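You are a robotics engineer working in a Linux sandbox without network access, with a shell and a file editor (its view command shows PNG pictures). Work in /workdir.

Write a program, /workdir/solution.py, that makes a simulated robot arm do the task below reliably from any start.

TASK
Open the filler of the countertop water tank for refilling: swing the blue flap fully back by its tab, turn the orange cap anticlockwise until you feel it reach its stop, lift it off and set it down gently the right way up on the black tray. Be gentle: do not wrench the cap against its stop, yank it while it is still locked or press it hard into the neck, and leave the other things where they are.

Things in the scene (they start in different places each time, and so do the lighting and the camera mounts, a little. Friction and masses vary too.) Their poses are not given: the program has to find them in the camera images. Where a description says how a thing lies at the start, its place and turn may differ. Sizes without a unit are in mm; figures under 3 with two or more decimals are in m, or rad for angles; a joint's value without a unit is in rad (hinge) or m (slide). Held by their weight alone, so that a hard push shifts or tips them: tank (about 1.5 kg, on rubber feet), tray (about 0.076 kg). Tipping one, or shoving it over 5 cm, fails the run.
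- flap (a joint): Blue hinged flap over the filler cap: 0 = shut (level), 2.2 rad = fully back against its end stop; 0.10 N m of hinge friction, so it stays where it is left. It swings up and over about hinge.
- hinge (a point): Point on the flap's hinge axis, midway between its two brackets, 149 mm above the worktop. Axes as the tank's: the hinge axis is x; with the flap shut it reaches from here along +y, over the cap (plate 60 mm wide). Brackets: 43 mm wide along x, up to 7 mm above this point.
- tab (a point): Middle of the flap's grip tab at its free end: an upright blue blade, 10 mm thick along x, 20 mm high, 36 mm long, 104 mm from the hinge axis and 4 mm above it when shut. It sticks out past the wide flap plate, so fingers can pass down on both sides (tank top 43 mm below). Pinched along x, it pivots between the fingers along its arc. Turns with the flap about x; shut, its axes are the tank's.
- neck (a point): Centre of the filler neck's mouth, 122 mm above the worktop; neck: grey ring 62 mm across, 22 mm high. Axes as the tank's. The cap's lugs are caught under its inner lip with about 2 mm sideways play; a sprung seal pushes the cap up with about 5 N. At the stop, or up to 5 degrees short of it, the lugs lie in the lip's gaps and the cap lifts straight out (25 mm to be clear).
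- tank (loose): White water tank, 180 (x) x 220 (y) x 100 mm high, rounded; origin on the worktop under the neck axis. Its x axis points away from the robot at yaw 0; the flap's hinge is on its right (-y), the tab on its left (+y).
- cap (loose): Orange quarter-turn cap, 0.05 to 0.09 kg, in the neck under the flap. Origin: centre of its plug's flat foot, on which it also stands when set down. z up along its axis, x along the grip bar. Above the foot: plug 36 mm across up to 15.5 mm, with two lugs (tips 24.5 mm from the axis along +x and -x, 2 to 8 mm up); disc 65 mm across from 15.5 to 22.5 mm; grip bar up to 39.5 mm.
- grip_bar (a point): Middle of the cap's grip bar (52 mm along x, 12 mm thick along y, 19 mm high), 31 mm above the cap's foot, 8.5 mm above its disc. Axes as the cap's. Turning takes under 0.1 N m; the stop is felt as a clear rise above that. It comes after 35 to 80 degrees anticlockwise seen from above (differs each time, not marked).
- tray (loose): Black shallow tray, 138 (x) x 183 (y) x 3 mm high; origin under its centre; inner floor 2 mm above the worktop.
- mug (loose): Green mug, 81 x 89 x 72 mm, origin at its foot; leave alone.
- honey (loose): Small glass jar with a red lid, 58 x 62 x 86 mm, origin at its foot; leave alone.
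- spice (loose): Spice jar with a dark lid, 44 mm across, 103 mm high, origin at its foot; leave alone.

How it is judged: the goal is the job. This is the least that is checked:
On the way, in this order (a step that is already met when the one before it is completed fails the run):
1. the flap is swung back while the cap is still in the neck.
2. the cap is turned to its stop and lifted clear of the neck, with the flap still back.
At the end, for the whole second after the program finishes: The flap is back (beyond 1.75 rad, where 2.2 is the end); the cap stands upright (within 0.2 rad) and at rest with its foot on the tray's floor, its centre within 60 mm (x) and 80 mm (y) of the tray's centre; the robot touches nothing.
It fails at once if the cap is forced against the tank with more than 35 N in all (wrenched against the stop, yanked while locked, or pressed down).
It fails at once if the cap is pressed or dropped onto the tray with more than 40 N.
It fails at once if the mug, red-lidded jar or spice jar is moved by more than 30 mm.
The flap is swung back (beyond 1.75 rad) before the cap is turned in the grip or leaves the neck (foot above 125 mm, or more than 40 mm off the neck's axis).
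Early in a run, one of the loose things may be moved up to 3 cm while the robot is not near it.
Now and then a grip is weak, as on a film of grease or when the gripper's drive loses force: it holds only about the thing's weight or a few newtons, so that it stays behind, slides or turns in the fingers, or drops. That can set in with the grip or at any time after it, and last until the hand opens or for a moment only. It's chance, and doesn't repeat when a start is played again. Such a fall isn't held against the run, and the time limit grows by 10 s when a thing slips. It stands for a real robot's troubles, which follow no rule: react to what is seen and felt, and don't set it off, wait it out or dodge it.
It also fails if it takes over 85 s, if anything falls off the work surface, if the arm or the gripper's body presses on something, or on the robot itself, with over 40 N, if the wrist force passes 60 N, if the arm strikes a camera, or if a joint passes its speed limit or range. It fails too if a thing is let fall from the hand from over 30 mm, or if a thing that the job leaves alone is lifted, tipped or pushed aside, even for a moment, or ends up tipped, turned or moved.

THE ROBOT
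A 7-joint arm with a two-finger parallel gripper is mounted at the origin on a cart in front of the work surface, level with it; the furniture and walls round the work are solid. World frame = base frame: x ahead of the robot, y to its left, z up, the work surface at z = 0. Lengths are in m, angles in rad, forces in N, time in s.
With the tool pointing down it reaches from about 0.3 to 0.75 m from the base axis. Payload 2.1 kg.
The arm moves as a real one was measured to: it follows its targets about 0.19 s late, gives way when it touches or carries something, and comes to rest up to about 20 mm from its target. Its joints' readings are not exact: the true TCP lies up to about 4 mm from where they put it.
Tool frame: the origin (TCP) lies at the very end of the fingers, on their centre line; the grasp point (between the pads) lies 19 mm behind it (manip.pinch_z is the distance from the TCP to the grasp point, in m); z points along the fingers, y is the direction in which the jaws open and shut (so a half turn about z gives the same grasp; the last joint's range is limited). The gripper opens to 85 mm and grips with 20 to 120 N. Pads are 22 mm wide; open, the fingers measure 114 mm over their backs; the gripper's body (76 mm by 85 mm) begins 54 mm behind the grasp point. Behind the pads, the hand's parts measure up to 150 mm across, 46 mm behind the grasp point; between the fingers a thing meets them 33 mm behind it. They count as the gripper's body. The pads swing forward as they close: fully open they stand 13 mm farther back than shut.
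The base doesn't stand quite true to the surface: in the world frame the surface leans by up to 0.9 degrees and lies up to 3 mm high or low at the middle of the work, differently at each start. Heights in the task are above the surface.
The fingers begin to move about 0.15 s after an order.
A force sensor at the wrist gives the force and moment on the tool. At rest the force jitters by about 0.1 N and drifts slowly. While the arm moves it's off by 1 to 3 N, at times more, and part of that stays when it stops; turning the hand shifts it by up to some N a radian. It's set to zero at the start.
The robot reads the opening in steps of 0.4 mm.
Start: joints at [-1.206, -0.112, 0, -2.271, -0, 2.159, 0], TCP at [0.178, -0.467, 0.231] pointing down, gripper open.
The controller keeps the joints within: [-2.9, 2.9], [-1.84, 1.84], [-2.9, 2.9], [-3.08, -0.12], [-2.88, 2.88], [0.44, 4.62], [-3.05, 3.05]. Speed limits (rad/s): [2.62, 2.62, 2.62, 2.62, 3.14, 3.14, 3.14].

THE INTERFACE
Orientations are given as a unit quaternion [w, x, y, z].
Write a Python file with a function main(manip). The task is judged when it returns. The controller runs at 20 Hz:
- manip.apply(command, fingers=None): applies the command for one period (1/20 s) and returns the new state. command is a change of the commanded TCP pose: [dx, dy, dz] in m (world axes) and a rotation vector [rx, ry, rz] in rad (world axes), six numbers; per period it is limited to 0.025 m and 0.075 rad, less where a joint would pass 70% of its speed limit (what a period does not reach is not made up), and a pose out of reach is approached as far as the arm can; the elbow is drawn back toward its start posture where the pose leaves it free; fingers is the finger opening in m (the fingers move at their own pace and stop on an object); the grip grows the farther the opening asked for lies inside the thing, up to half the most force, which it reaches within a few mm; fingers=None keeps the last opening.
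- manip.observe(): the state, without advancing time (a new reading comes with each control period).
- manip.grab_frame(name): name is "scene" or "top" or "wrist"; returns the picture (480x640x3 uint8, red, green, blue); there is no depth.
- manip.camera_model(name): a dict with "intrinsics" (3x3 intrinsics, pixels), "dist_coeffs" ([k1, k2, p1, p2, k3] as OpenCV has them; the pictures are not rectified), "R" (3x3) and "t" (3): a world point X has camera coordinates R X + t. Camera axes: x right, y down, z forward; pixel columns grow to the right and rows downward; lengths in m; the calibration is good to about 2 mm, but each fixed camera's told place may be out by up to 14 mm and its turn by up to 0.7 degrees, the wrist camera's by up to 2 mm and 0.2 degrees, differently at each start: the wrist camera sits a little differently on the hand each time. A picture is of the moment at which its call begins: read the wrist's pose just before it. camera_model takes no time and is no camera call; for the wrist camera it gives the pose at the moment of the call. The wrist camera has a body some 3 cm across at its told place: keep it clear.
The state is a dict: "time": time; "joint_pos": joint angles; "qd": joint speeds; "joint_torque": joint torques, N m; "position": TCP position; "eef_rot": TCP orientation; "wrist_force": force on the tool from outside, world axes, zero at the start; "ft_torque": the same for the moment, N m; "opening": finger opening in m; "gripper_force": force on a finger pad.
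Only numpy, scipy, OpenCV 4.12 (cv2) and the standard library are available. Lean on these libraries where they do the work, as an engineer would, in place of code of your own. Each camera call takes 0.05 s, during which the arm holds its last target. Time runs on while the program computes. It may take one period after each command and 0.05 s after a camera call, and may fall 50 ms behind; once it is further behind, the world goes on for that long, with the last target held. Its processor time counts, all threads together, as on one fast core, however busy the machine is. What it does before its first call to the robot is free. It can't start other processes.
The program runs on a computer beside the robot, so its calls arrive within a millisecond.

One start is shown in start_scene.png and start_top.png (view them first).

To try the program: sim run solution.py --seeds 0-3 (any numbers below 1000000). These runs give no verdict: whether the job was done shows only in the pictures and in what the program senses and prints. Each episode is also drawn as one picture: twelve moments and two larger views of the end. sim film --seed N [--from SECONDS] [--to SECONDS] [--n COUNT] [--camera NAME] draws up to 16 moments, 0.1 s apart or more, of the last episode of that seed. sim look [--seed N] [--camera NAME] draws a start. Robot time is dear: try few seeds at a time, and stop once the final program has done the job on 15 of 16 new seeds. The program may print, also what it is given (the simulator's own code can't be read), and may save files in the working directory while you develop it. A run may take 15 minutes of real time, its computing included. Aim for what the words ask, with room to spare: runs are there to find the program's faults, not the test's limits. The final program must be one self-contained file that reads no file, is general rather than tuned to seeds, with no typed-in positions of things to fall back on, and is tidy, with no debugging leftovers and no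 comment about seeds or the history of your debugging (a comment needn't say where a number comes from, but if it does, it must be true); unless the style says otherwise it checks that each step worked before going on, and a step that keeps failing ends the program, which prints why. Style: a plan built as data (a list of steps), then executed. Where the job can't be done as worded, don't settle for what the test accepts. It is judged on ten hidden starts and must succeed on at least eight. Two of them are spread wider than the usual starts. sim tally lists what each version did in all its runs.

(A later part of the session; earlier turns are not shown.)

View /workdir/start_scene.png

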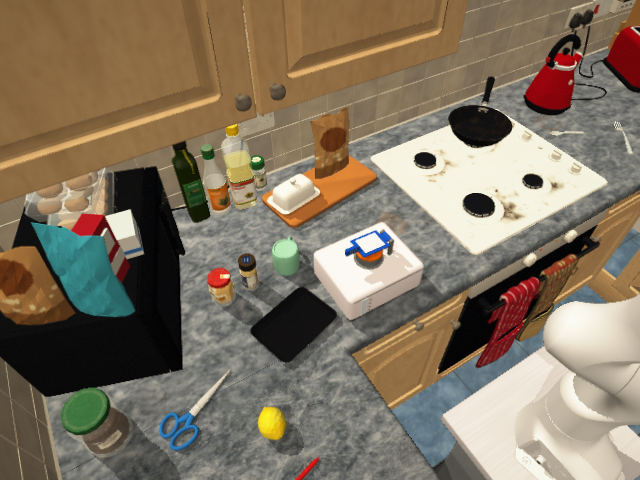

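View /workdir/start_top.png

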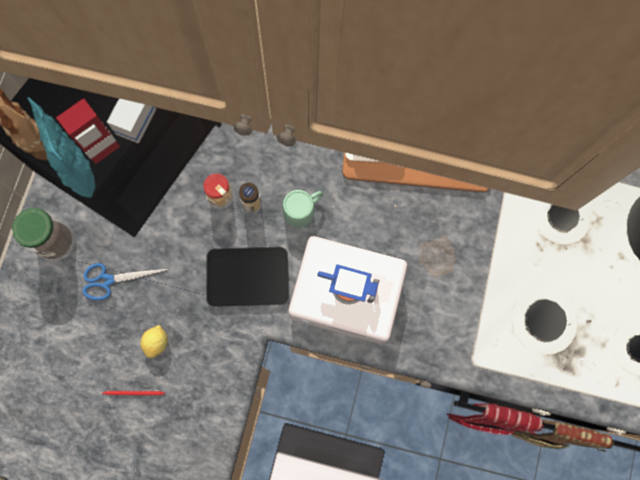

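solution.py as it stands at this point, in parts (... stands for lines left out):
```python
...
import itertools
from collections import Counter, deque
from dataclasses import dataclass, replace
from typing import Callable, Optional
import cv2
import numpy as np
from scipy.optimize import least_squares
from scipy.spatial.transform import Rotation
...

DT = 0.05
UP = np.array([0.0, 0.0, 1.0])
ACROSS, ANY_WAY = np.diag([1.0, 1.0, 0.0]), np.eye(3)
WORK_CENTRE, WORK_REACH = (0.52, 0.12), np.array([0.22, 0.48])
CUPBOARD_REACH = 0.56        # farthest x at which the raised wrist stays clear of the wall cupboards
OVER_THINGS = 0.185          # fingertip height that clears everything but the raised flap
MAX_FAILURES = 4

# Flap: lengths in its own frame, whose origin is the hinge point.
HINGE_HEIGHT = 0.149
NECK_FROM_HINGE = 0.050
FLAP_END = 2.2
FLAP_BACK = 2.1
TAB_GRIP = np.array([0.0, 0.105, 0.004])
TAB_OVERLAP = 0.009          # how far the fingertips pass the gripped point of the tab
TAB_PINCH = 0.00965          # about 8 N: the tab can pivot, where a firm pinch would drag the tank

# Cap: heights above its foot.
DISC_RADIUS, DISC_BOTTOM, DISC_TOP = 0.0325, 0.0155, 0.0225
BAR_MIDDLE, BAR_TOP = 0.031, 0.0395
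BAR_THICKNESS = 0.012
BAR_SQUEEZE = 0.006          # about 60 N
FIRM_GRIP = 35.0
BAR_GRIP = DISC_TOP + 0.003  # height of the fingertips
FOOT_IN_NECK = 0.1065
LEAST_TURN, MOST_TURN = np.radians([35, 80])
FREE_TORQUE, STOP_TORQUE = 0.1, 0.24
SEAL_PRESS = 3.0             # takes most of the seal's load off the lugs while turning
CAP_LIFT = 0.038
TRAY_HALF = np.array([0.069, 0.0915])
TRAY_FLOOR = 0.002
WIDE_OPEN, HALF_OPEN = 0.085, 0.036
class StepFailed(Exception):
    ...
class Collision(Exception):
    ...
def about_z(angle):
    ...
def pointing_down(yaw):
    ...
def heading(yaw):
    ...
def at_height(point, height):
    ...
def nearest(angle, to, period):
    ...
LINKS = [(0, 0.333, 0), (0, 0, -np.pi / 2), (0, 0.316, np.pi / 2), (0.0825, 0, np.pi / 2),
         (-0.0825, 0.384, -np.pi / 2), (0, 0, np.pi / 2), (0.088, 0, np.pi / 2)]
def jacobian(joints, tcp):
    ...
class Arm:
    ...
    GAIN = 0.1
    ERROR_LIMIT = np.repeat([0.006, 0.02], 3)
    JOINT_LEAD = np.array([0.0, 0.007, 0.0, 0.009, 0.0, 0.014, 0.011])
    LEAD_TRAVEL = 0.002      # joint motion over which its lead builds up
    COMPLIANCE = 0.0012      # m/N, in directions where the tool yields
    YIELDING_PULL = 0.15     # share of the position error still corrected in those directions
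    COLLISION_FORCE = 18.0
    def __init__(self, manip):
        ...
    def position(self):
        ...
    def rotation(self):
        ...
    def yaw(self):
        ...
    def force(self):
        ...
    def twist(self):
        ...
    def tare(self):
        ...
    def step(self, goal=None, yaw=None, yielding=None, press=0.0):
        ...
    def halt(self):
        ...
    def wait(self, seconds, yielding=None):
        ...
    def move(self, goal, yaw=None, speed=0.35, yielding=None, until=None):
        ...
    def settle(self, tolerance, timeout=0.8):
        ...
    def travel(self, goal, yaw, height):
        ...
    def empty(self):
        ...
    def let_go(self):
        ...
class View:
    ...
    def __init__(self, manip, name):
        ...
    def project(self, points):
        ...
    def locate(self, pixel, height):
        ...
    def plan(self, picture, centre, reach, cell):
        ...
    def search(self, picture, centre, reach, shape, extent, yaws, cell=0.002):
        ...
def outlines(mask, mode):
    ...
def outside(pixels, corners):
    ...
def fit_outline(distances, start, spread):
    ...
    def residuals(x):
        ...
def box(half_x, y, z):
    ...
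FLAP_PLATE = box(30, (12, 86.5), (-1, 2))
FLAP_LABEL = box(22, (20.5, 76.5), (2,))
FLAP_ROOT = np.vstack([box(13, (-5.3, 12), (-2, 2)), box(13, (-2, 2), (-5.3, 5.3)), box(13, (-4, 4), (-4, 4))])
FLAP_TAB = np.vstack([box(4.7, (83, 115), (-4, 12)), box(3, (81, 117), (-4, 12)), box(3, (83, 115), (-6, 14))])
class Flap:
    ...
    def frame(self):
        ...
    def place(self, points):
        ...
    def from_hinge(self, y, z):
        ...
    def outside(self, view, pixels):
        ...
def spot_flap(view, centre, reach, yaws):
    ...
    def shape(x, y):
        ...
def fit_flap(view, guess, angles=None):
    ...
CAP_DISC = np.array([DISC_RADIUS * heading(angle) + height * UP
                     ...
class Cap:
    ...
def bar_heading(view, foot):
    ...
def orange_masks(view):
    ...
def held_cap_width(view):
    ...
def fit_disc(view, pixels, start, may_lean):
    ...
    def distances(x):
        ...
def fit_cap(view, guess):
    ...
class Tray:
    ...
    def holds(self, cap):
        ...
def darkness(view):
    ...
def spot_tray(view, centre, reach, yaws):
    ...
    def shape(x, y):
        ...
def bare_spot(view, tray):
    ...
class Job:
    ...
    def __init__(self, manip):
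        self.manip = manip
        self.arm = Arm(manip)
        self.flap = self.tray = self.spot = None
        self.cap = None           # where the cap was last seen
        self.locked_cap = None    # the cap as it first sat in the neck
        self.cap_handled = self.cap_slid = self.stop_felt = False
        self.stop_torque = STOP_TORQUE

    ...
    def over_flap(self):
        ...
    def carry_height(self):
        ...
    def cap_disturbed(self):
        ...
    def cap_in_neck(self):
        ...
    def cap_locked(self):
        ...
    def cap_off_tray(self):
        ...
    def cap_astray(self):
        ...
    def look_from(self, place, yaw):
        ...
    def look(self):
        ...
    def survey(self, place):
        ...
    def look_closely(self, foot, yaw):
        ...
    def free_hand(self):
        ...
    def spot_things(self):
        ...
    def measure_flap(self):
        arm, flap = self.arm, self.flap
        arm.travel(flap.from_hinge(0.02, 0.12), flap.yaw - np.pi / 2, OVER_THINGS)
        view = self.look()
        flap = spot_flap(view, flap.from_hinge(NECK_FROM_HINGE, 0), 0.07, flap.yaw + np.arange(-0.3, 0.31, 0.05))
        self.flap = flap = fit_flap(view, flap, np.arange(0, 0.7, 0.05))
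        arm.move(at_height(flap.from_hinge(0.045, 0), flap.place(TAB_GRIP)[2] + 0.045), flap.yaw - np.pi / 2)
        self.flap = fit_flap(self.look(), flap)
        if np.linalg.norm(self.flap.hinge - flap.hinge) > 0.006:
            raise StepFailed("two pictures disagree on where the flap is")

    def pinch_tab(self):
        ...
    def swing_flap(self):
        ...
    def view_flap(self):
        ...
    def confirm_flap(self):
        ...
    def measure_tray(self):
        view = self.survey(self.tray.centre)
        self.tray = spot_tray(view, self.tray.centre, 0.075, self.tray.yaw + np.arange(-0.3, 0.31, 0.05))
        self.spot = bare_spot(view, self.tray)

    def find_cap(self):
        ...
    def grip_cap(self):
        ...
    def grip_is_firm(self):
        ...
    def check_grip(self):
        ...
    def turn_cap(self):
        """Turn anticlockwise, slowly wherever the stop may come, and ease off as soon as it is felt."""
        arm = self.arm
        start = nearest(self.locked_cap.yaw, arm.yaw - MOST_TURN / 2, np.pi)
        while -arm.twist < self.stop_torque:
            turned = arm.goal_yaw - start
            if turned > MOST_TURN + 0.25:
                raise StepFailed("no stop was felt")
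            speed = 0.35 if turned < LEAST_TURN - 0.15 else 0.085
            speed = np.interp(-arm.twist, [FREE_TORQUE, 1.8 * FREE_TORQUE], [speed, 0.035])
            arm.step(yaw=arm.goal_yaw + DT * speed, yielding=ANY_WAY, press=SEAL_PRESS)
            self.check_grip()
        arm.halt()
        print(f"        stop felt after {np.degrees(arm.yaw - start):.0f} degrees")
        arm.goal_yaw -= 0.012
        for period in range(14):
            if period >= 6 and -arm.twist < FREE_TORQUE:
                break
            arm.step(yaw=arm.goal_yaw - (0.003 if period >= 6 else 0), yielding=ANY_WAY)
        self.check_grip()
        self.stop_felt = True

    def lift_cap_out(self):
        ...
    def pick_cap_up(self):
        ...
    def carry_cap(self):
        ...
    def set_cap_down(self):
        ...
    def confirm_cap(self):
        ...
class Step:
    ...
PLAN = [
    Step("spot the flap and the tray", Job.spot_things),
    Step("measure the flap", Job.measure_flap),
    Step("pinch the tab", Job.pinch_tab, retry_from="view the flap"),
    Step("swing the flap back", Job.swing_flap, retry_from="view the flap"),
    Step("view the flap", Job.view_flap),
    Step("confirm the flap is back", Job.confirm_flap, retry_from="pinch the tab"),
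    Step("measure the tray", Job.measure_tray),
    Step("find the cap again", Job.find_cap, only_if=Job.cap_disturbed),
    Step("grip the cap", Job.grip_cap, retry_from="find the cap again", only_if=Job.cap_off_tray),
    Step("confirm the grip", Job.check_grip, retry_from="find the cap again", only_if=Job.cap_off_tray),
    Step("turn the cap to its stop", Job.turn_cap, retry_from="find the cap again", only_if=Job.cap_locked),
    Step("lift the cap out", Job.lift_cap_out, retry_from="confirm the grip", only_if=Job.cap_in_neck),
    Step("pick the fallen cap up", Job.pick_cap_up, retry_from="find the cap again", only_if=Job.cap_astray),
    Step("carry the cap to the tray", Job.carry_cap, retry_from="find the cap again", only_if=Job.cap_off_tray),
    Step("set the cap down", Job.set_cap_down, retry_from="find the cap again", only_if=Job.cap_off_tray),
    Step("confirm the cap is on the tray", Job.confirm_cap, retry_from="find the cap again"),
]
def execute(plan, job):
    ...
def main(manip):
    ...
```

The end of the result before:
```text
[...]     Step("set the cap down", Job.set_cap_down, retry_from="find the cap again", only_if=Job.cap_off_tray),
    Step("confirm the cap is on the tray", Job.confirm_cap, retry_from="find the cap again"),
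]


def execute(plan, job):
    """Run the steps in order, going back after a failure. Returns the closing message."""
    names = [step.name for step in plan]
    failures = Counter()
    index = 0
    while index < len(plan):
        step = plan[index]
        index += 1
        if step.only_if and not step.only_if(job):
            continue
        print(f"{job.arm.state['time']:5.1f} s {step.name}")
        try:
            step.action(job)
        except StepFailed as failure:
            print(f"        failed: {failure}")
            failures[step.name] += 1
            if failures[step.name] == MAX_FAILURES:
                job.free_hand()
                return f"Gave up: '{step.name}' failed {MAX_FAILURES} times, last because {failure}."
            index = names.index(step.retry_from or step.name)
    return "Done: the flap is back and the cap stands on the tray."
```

```bash
cd /workdir; python3 - <<'E'
for f in ('solution.py','sol_dbg.py'):
    s=open(f).read()
    def rep(a,b):
        global s
        assert s.count(a)==1,a
        s=s.replace(a,b)
    rep('''        for period in range(14):
            if period >= 6 and -arm.twist < FREE_TORQUE:
                break
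            arm.step(yaw=arm.goal_yaw - (0.003 if period >= 6 else 0), yielding=ANY_WAY)
''','''        arm.wait(0.3, ANY_WAY)
        for _ in range(8):    # unwind what torque is left; about 2 degrees in all, within the lip's gaps
            if -arm.twist > FREE_TORQUE:
                arm.step(yaw=arm.goal_yaw - 0.003, yielding=ANY_WAY)
''')
    rep("self.tray.centre, 0.075,","self.tray.centre, 0.09,")
    rep("NECK_FROM_HINGE, 0), 0.07,","NECK_FROM_HINGE, 0), 0.08,")
    rep("        self.cap_handled = self.cap_slid = self.stop_felt = False\n","""        self.cap_handled = False  # once it is, any retry has to look for it anew
        self.cap_slid = self.stop_felt = False
""")
    open(f,'w').write(s)
E
sim run solution.py --seeds 100-107 > r1.txt; grep -vE '^ +[0-9.]+ s ' r1.txt
```

```text
seed 100: ran (43.34 s, 0.14 s of it while the program computed)
  peaks (forces smoothed over 0.04 s; joint_speed as a share of its limit): {'wrist_N': 5.87, 'joint_speed': 0.34}
  printed:
            flap seen at 2.22 rad
            stop felt after 41 degrees
            cap seen 17 mm from the middle
    Done: the flap is back and the cap stands on the tray.
seed 101: ran (47.91 s, 0.11 s of it while the program computed)
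  peaks (forces smoothed over 0.04 s; joint_speed as a share of its limit): {'wrist_N': 8.4, 'joint_speed': 0.29}
  printed:
            flap seen at 2.22 rad
            stop felt after 63 degrees
            cap seen 17 mm from the middle
    Done: the flap is back and the cap stands on the tray.
seed 102: ran (51.67 s, 0.07 s of it while the program computed)
  peaks (forces smoothed over 0.04 s; joint_speed as a share of its limit): {'wrist_N': 7.25, 'joint_speed': 0.31}
  printed:
            flap seen at 2.23 rad
            failed: no sound grip on the bar (11.7 mm, 5 N)
            stop felt after 55 degrees
            cap seen 17 mm from the middle
    Done: the flap is back and the cap stands on the tray.
seed 103: ran (44.23 s, 0.07 s of it while the program computed)
  peaks (forces smoothed over 0.04 s; joint_speed as a share of its limit): {'wrist_N': 6.27, 'joint_speed': 0.26}
  printed:
            flap seen at 2.22 rad
            stop felt after 51 degrees
            cap seen 16 mm from the middle
    Done: the flap is back and the cap stands on the tray.
seed 104: ran (48.0 s)
  peaks (forces smoothed over 0.04 s; joint_speed as a share of its limit): {'wrist_N': 6.37, 'joint_speed': 0.33}
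  printed:
            flap seen at 2.23 rad
            stop felt after 61 degrees
            cap seen 19 mm from the middle
    Done: the flap is back and the cap stands on the tray.
seed 105: ran (46.11 s, 0.11 s of it while the program computed)
  peaks (forces smoothed over 0.04 s; joint_speed as a share of its limit): {'wrist_N': 6.83, 'joint_speed': 0.29}
  printed:
            flap seen at 2.22 rad
            stop felt after 56 degrees
            cap seen 15 mm from the middle
    Done: the flap is back and the cap stands on the tray.
seed 106: ran (49.15 s, 0.05 s of it while the program computed)
  peaks (forces smoothed over 0.04 s; joint_speed as a share of its limit): {'wrist_N': 6.14, 'joint_speed': 0.33}
  printed:
            flap seen at 2.24 rad
            stop felt after 71 degrees
            cap seen 17 mm from the middle
    Done: the flap is back and the cap stands on the tray.
seed 107: ran (47.0 s, 0.05 s of it while the program computed)
  peaks (forces smoothed over 0.04 s; joint_speed as a share of its limit): {'wrist_N': 6.49, 'joint_speed': 0.28}
  printed:
            flap seen at 2.22 rad
            failed: no sound grip on the bar (11.7 mm, 6 N)
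            stop felt after 37 degrees
            cap seen 17 mm from the middle
    Done: the flap is back and the cap stands on the tray.
seed 100 drawn, picture: /workdir/pics/film_27_100.png
seed 101 drawn, picture: /workdir/pics/film_27_101.png
seed 102 drawn, picture: /workdir/pics/film_27_102.png
seed 103 drawn, picture: /workdir/pics/film_27_103.png
seed 104 drawn, picture: /workdir/pics/film_27_104.png
seed 105 drawn, picture: /workdir/pics/film_27_105.png
seed 106 drawn, picture: /workdir/pics/film_27_106.png
seed 107 drawn, picture: /workdir/pics/film_27_107.png
8 run
```

```bash
cd /workdir; sim run solution.py --seeds 108-115 > r2.txt; grep -vE '^ +[0-9.]+ s |drawn' r2.txt; python3 - <<'E'
import cv2,glob,numpy as np
for name,rng in (('m.png',range(100,108)),('m2.png',range(108,116))):
    T=[]
    for k in rng:
        im=cv2.imread(sorted(glob.glob(f'pics/film_*_{k}.png'))[-1])
        a=cv2.resize(im[30:200,60:270],(278,225)); b=cv2.resize(im[480:650,960:1170],(278,225))
        t=np.hstack([a,b,cv2.resize(im[675:,:600],(300,225))]); cv2.putText(t,str(k),(5,20),0,.7,(0,255,255),2); T.append(t)
    cv2.imwrite(name,np.vstack([np.hstack(T[i:i+2]) for i in range(0,8,2)]))
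E
```

View /workdir/m.png

View /workdir/m2.png

```text
seed 108: ran (59.4 s, 0.1 s of it while the program computed)
  peaks (forces smoothed over 0.04 s; joint_speed as a share of its limit): {'wrist_N': 11.74, 'joint_speed': 0.32}
  printed:
            flap seen at 2.24 rad
            failed: no sound grip on the bar (12.1 mm, 2 N)
            failed: no sound grip on the bar (11.7 mm, 13 N)
            failed: no sound grip on the bar (12.1 mm, 3 N)
            stop felt after 42 degrees
            cap seen 19 mm from the middle
    Done: the flap is back and the cap stands on the tray.
seed 109: ran (45.84 s, 0.09 s of it while the program computed)
  peaks (forces smoothed over 0.04 s; joint_speed as a share of its limit): {'wrist_N': 6.72, 'joint_speed': 0.34}
  printed:
            flap seen at 2.10 rad
            stop felt after 58 degrees
            cap seen 14 mm from the middle
    Done: the flap is back and the cap stands on the tray.
seed 110: ran (45.4 s, 0.05 s of it while the program computed)
  peaks (forces smoothed over 0.04 s; joint_speed as a share of its limit): {'wrist_N': 7.6, 'joint_speed': 0.3}
  printed:
            flap seen at 2.23 rad
            stop felt after 50 degrees
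            cap seen 18 mm from the middle
    Done: the flap is back and the cap stands on the tray.
seed 111: ran (49.22 s, 0.07 s of it while the program computed)
  peaks (forces smoothed over 0.04 s; joint_speed as a share of its limit): {'wrist_N': 6.48, 'joint_speed': 0.28}
  printed:
            flap seen at 2.22 rad
            stop felt after 38 degrees
            failed: no sound grip on the bar (12.1 mm, 4 N)
            stop felt after 39 degrees
            cap seen 20 mm from the middle
    Done: the flap is back and the cap stands on the tray.
seed 112: ran (50.22 s, 0.12 s of it while the program computed)
  peaks (forces smoothed over 0.04 s; joint_speed as a share of its limit): {'wrist_N': 6.7, 'joint_speed': 0.58}
  printed:
            flap seen at 2.22 rad
            stop felt after 68 degrees
            cap seen 17 mm from the middle
    Done: the flap is back and the cap stands on the tray.
seed 113: ran (49.67 s, 0.22 s of it while the program computed)
  peaks (forces smoothed over 0.04 s; joint_speed as a share of its limit): {'wrist_N': 6.39, 'joint_speed': 0.3}
  printed:
            flap seen at 2.23 rad
            stop felt after 71 degrees
            cap seen 17 mm from the middle
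    Done: the flap is back and the cap stands on the tray.
seed 114: ran (50.32 s, 0.17 s of it while the program computed)
  peaks (forces smoothed over 0.04 s; joint_speed as a share of its limit): {'wrist_N': 6.96, 'joint_speed': 0.28}
  printed:
            flap seen at 2.22 rad
            failed: no sound grip on the bar (12.1 mm, 3 N)
            stop felt after 57 degrees
            cap seen 14 mm from the middle
    Done: the flap is back and the cap stands on the tray.
seed 115: ran (46.0 s, 0.05 s of it while the program computed)
  peaks (forces smoothed over 0.04 s; joint_speed as a share of its limit): {'wrist_N': 6.37, 'joint_speed': 0.31}
  printed:
            flap seen at 2.22 rad
            stop felt after 61 degrees
            cap seen 16 mm from the middle
    Done: the flap is back and the cap stands on the tray.
8 run
```

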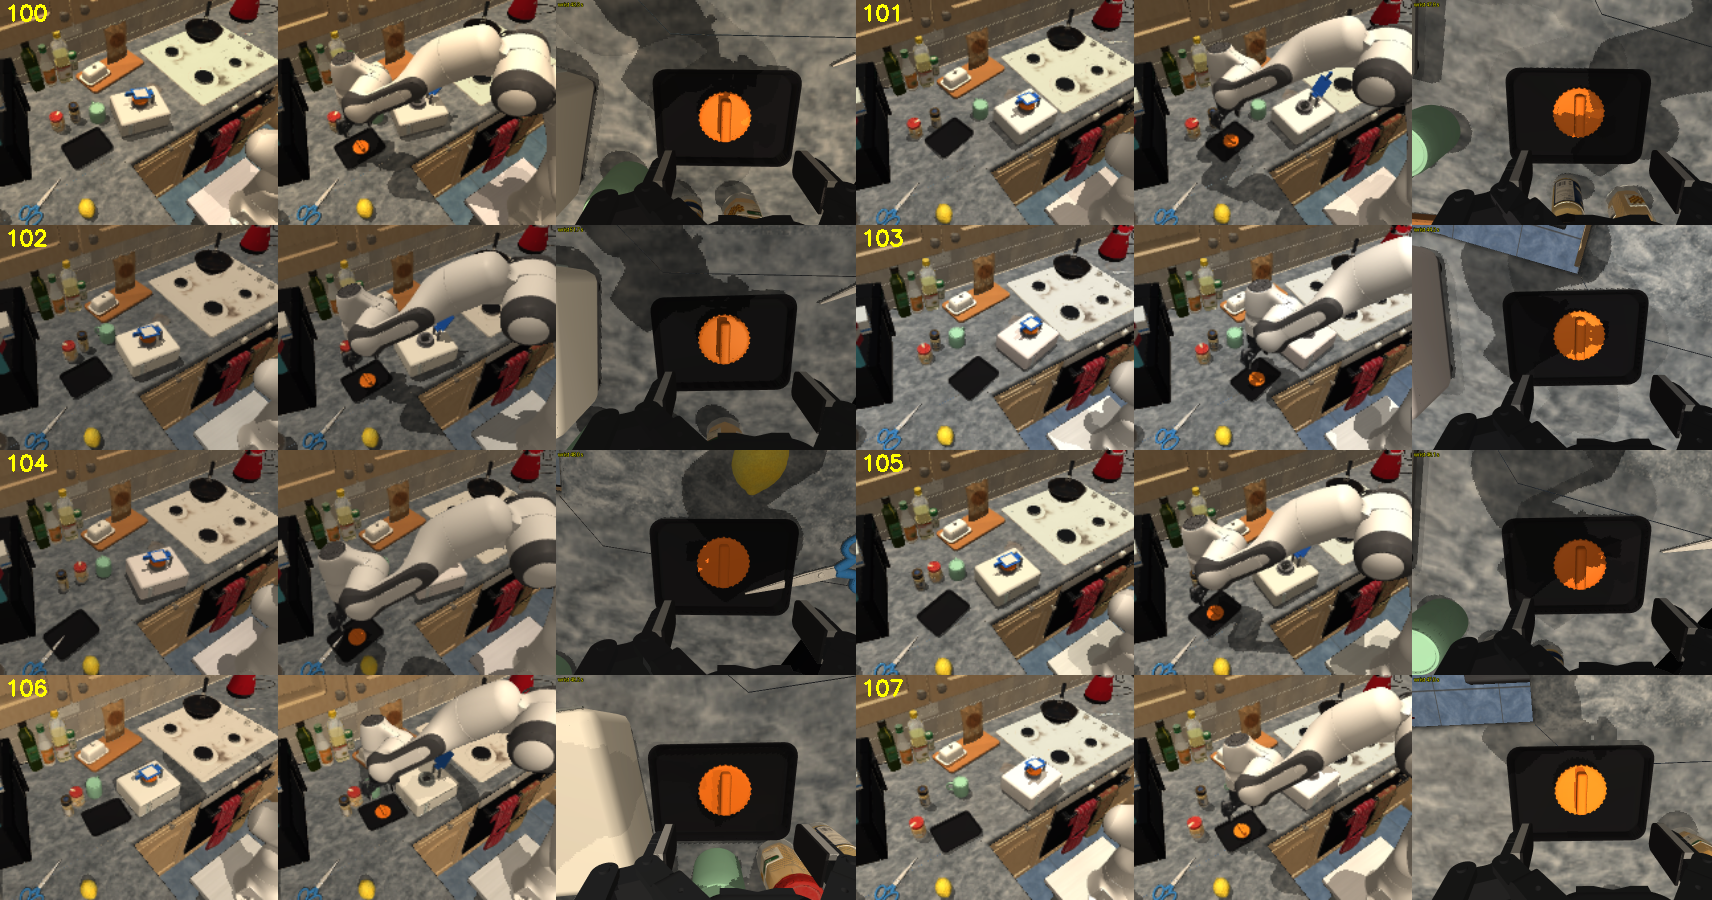

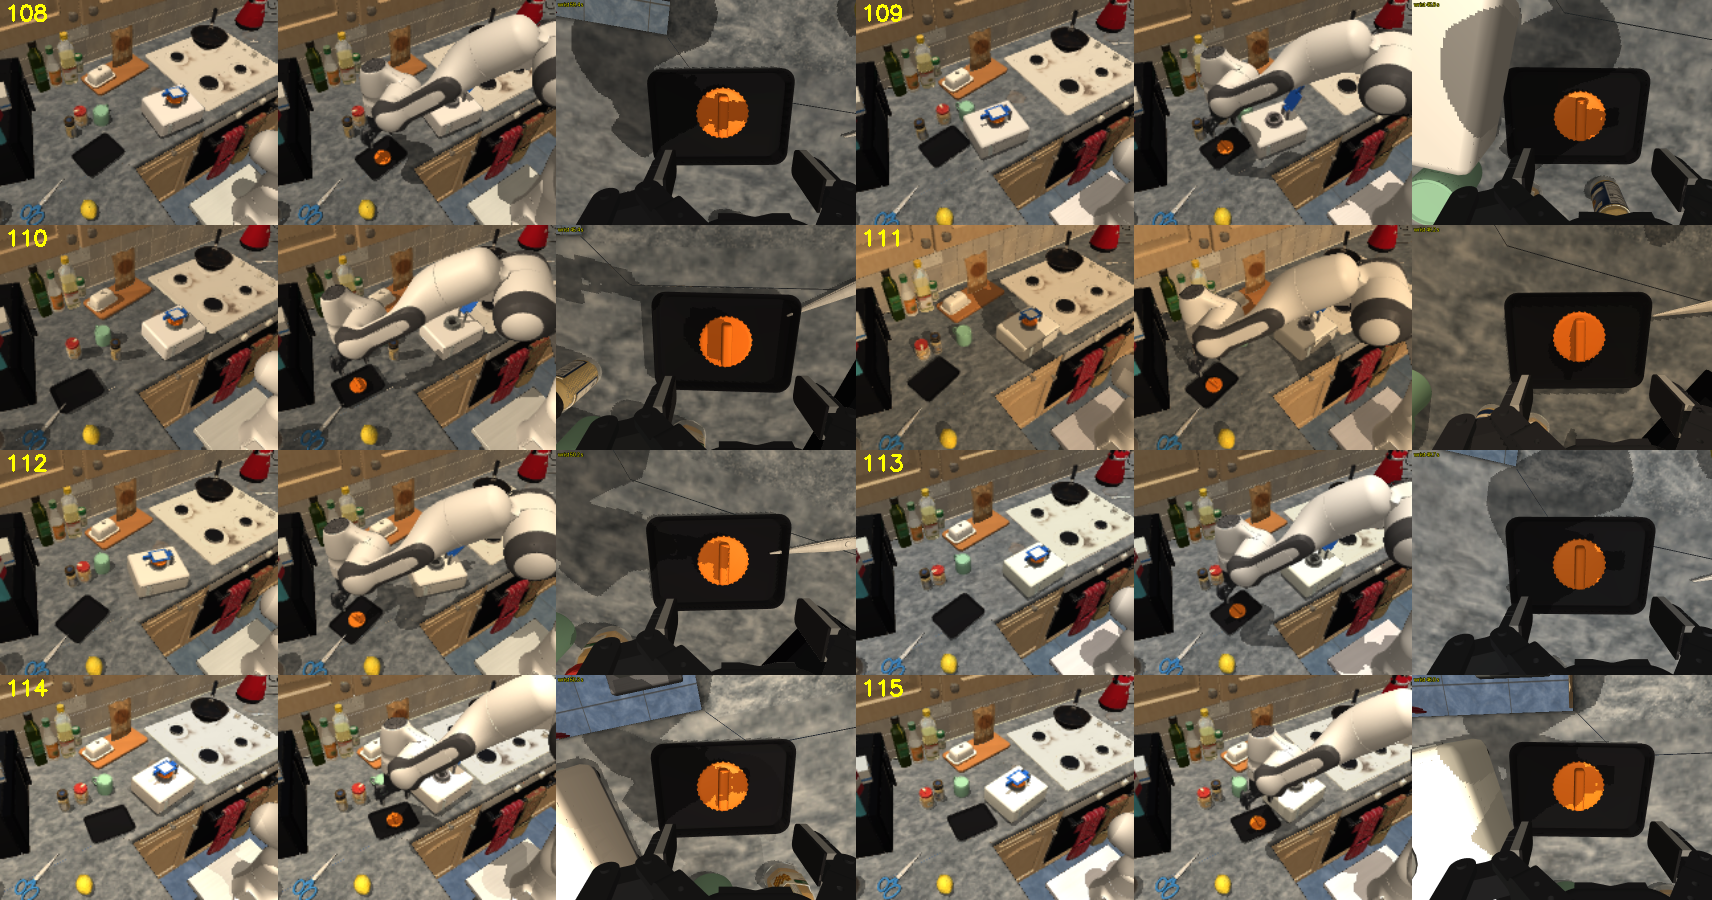

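```bash
cd /workdir; awk '/^seed 108: ran/,/^seed 110: ran/' r2.txt; sim film --seed 109 --from 12.4 --to 16.4 --n 12 --camera wrist; sim film --seed 108 --from 24 --to 52 --n 16 --camera wrist
```

```text
seed 108: ran (59.4 s, 0.1 s of it while the program computed)
  peaks (forces smoothed over 0.04 s; joint_speed as a share of its limit): {'wrist_N': 11.74, 'joint_speed': 0.32}
  printed:
      0.0 s spot the flap and the tray
      0.1 s measure the flap
      4.5 s pinch the tab
      9.1 s swing the flap back
     14.7 s view the flap
     16.1 s confirm the flap is back
            flap seen at 2.24 rad
     16.1 s measure the tray
     18.9 s grip the cap
     25.8 s confirm the grip
            failed: no sound grip on the bar (12.1 mm, 2 N)
     25.8 s find the cap again
     27.6 s grip the cap
     31.2 s confirm the grip
            failed: no sound grip on the bar (11.7 mm, 13 N)
     31.2 s find the cap again
     33.1 s grip the cap
     37.4 s confirm the grip
            failed: no sound grip on the bar (12.1 mm, 3 N)
     37.4 s find the cap again
     39.0 s grip the cap
     43.0 s confirm the grip
     43.0 s turn the cap to its stop
            stop felt after 42 degrees
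     48.2 s lift the cap out
     50.5 s carry the cap to the tray
     53.7 s set the cap down
     57.0 s confirm the cap is on the tray
            cap seen 19 mm from the middle
    Done: the flap is back and the cap stands on the tray.
seed 109: ran (45.84 s, 0.09 s of it while the program computed)
  peaks (forces smoothed over 0.04 s; joint_speed as a share of its limit): {'wrist_N': 6.72, 'joint_speed': 0.34}
  printed:
      0.0 s spot the flap and the tray
      0.1 s measure the flap
      5.2 s pinch the tab
      9.8 s swing the flap back
     15.2 s view the flap
     16.3 s confirm the flap is back
            flap seen at 2.10 rad
     16.3 s measure the tray
     19.0 s grip the cap
     26.2 s confirm the grip
     26.2 s turn the cap to its stop
            stop felt after 58 degrees
     34.7 s lift the cap out
     36.9 s carry the cap to the tray
     40.1 s set the cap down
     43.4 s confirm the cap is on the tray
            cap seen 14 mm from the middle
    Done: the flap is back and the cap stands on the tray.
seed 110: ran (45.4 s, 0.05 s of it while the program computed)
picture: /workdir/pics/part_1_109.png
picture: /workdir/pics/part_2_108.png
```

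View /workdir/pics/part_1_109.png

View /workdir/pics/part_2_108.png

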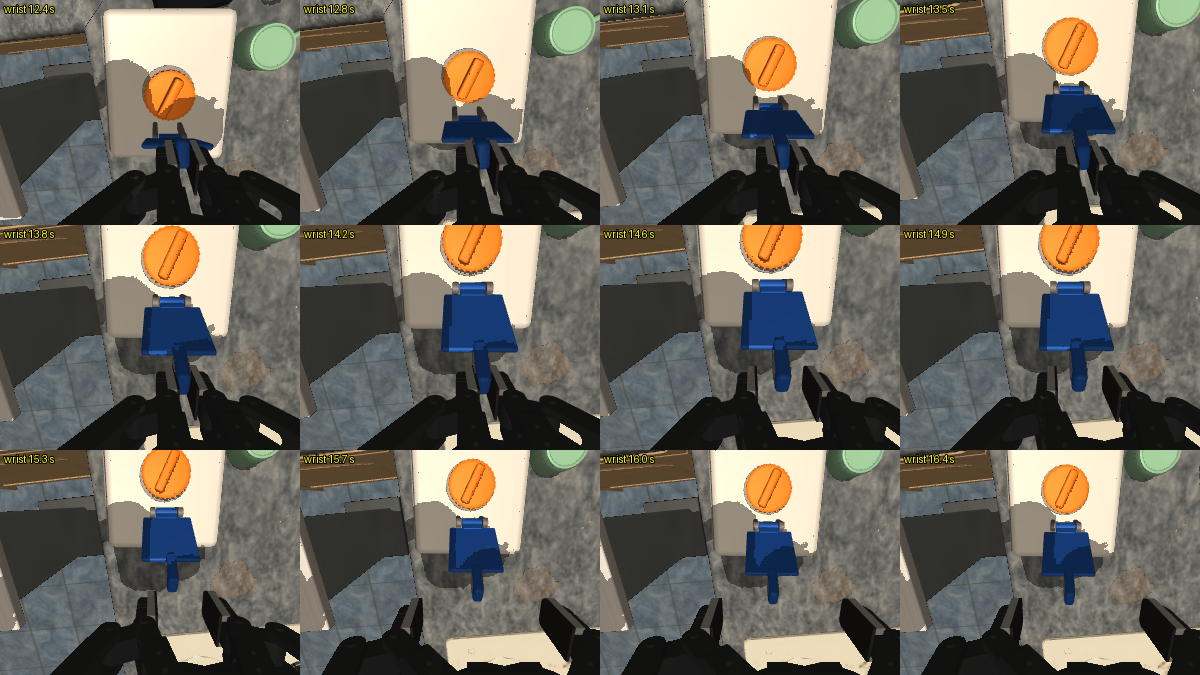

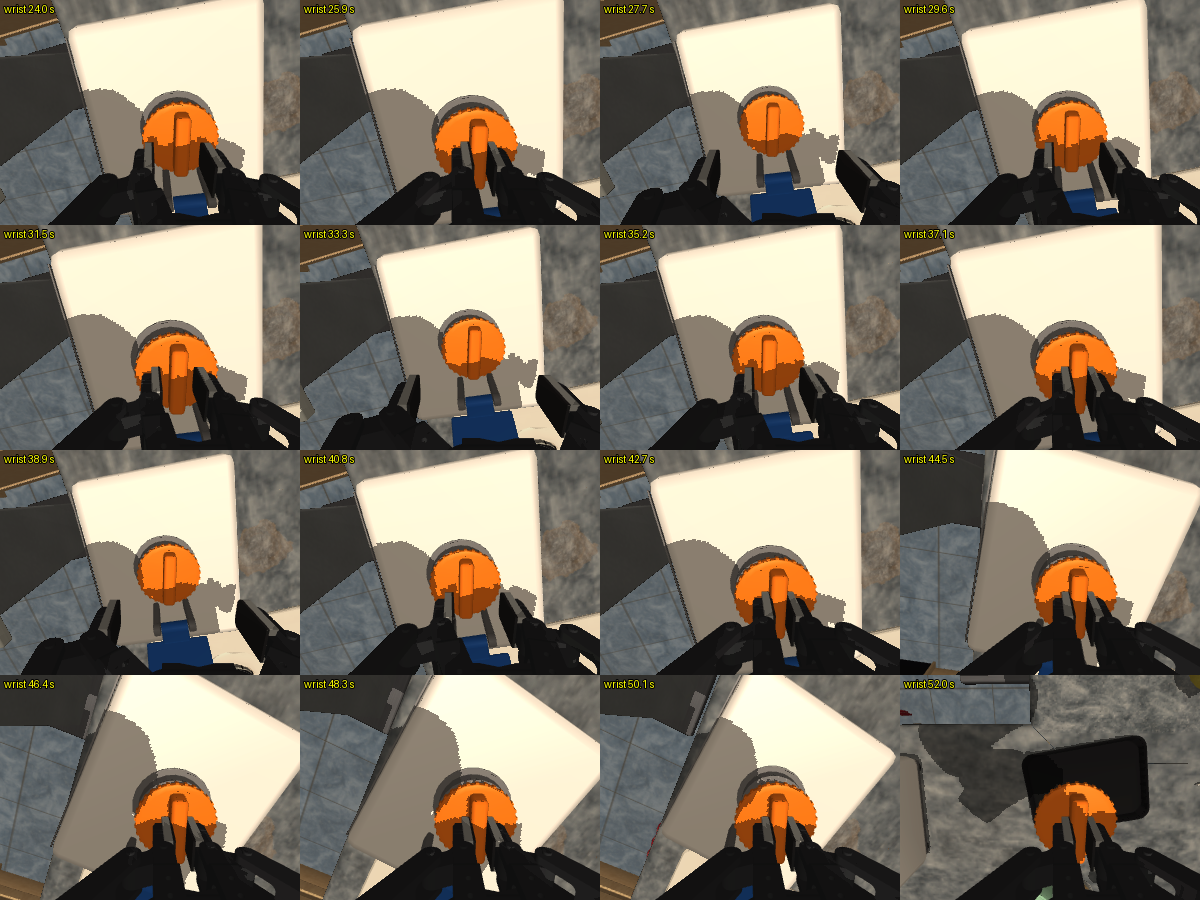

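```bash
cd /workdir; sed -i 's/^FLAP_BACK = 2.1$/FLAP_BACK = 2.17/; s/^MAX_FAILURES = 4$/MAX_FAILURES = 6/' solution.py sol_dbg.py; grep -nE '^(FLAP_BACK|MAX_FAIL)' solution.py; sim run solution.py --seeds 109
```

```text
24:MAX_FAILURES = 6
30:FLAP_BACK = 2.17
seed 109: ran (45.9 s)
  peaks (forces smoothed over 0.04 s; joint_speed as a share of its limit): {'wrist_N': 6.74, 'joint_speed': 0.33}
  printed:
      0.0 s spot the flap and the tray
      0.1 s measure the flap
      5.2 s pinch the tab
      9.8 s swing the flap back
     15.8 s view the flap
     17.2 s confirm the flap is back
            flap seen at 2.22 rad
     17.2 s measure the tray
     19.9 s grip the cap
     26.4 s confirm the grip
     26.4 s turn the cap to its stop
            stop felt after 58 degrees
     34.9 s lift the cap out
     37.1 s carry the cap to the tray
     40.4 s set the cap down
     43.5 s confirm the cap is on the tray
            cap seen 15 mm from the middle
    Done: the flap is back and the cap stands on the tray.
seed 109 drawn, picture: /workdir/pics/film_36_109.png
1 run
```

```bash
cd /workdir; cat > f4.txt <<'E'

_st={'top':0}
def _fault(s,f):
    if not s.log: return f
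    r=s.log[-1][0]; p=r['position']
    if f==TAB_PINCH: _st['top']=max(_st['top'],p[2])
    if f==BAR_SQUEEZE and 'z' not in _st: _st['z']=p[2]
    for name,ask,trig in (('tab',TAB_PINCH,lambda: _st['top']>.23 and p[2]<_st['top']-.009),('drop',BAR_SQUEEZE,lambda: p[2]>_st['z']+.03)):
        if name not in _st and f==ask and trig(): _st[name]=1; print('INJECT',name,r['time'])
        if _st.get(name)==1:
            if f==ask: return .02
            _st[name]=2
    return f
E
cat sol_dbg.py harness.txt f4.txt > dev.py; sim run dev.py --seeds 109; sim tally | tail -12; grep -ciE 'DBG|seed' solution.py
```

```text
seed 109: ran (58.96 s, 0.06 s of it while the program computed)
  peaks (forces smoothed over 0.04 s; joint_speed as a share of its limit): {'wrist_N': 8.76, 'joint_speed': 0.33}
  printed:
      0.0 s spot the flap and the tray
    tray 0.85 [0.576 0.324 0.002] 0.2
      0.1 s measure the flap
    flap [ 0.5193  0.0911  0.1587 -0.1238 -0.0586] 0.3687158680692164
    flap [ 0.5178  0.0918  0.1561 -0.1193 -0.0205] 0.464912332000182
      5.2 s pinch the tab
    at tab [ 0.001  -0.0001 -0.0011]
    pinch 0.009828 13.9 [-0.8  0.5 -0.3]
      9.8 s swing the flap back
    INJECT tab 13.75
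            failed: the tab slipped out of the fingers
     14.1 s view the flap
    flap [ 0.5203  0.0893  0.153  -0.1378  2.0328] 0.4380933374164897
    cap [0.5273 0.1387 0.1109] 0.45 lean 0.0 [ 1.01 11.88]
     16.3 s confirm the flap is back
            failed: the flap is only at 2.03 rad
     16.3 s pinch the tab
    at tab [ 0.0003 -0.0008 -0.0003]
    pinch 0.009828 14.1 [-3.5 -0.2  1.9]
     19.4 s swing the flap back
    swung 2.32 [-0.4  1.8 -5.9] peak 6.2
     21.4 s view the flap
    flap [ 0.5203  0.0891  0.154  -0.1368  2.2144] 0.4647607076834248
    cap [0.5272 0.1386 0.1109] 0.47 lean 0.0 [ 1.01 12.  ]
     22.6 s confirm the flap is back
            flap seen at 2.21 rad
     22.6 s measure the tray
    tray 0.88 [0.576 0.345 0.002] 0.15
    spot [-0.016  0.     0.   ]
     25.4 s grip the cap
    cap [0.5243 0.1391 0.1122] 0.91 lean 0.0 [ 1.02 14.08]
    at cap [-0.0007  0.0004  0.0004] [-0.3  0.1 -0.1]
    gripped [0.0006 0.001  0.0012] [-2.4 -0.7  1.4] 0.010206000000000002 62.1
     31.8 s confirm the grip
     31.8 s turn the cap to its stop
            stop felt after 58 degrees
    turn median [-0.78 -0.13  2.97 -0.07] peak [2.49 1.26 3.74 0.28]
     40.2 s lift the cap out
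    INJECT drop 42.0583
    lifted [-0.0045 -0.001   0.0307] [-0.5 -0.5 -0.2] 0.016254 0.0
            failed: the grip gave way
     42.4 s confirm the grip
            failed: no sound grip on the bar (20.0 mm, 0 N)
     42.4 s find the cap again
    cap [0.524  0.1442 0.1164] 0.75 lean 0.19 [2.   9.46]
     44.4 s grip the cap
    cap [0.524  0.1445 0.1162] 0.73 lean 0.21 [2.  7.9]
    at cap [-0.0005  0.0001 -0.0002] [-0.2  0.1  0.2]
    gripped [-0.0002 -0.      0.0003] [-2.3 -1.2  0.4] 0.010584000000000001 56.5
     48.3 s confirm the grip
     48.3 s lift the cap out
    lifted [0.001  0.0007 0.0318] [-0.1  0.1 -0.6] 0.010584000000000001 56.6
     50.2 s carry the cap to the tray
     53.4 s set the cap down
    touch [-0.0002 -0.0005  0.0044] [-0.7 -1.1  3.3] 56.9
     56.6 s confirm the cap is on the tray
    cap [0.5639 0.3459 0.0074] 0.79 lean 0.0 [ 0.24 26.9 ]
            cap seen 12 mm from the middle
    Done: the flap is back and the cap stands on the tray.
    saved 76638
seed 109 drawn, picture: /workdir/pics/film_37_109.png
1 run
version 4, dev.py: 1 runs, on seeds 2; peak wrist force 11 N, highest fall 0 mm, largest shift of a thing to be left alone 0 mm
version 5, dev.py: 1 runs, on seeds 2; peak wrist force 6 N, highest fall 0 mm, largest shift of a thing to be left alone 0 mm
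version 6, dev.py: 4 runs, on seeds 3-6; peak wrist force 10 N, highest fall 0 mm, largest shift of a thing to be left alone 0 mm
version 7, dev.py: 4 runs, on seeds 4,7-9; peak wrist force 9 N, highest fall 0 mm, largest shift of a thing to be left alone 0 mm
version 8, dev.py: 1 runs, on seeds 7; peak wrist force 7 N, highest fall 119 mm, largest shift of a thing to be left alone 0 mm
version 9, dev.py: 1 runs, on seeds 9; peak wrist force 11 N, highest fall 29 mm, largest shift of a thing to be left alone 0 mm
version 10, dev.py: 1 runs, on seeds 10; peak wrist force 7 N, highest fall 0 mm, largest shift of a thing to be left alone 0 mm
version 11, dev.py: 2 runs, on seeds 1,11; peak wrist force 8 N, highest fall 0 mm, largest shift of a thing to be left alone 0 mm
version 12, dev.py: 1 runs, on seeds 10; peak wrist force 7 N, highest fall 29 mm, largest shift of a thing to be left alone 0 mm
version 13, solution.py: 16 runs, on seeds 100-115; peak wrist force 12 N, highest fall 0 mm, largest shift of a thing to be left alone 0 mm
version 14, solution.py as it stands: 1 runs, on seeds 109; peak wrist force 7 N, highest fall 0 mm, largest shift of a thing to be left alone 0 mm
version 15, dev.py: 1 runs, on seeds 109; peak wrist force 9 N, highest fall 9 mm, largest shift of a thing to be left alone 0 mm
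0
```

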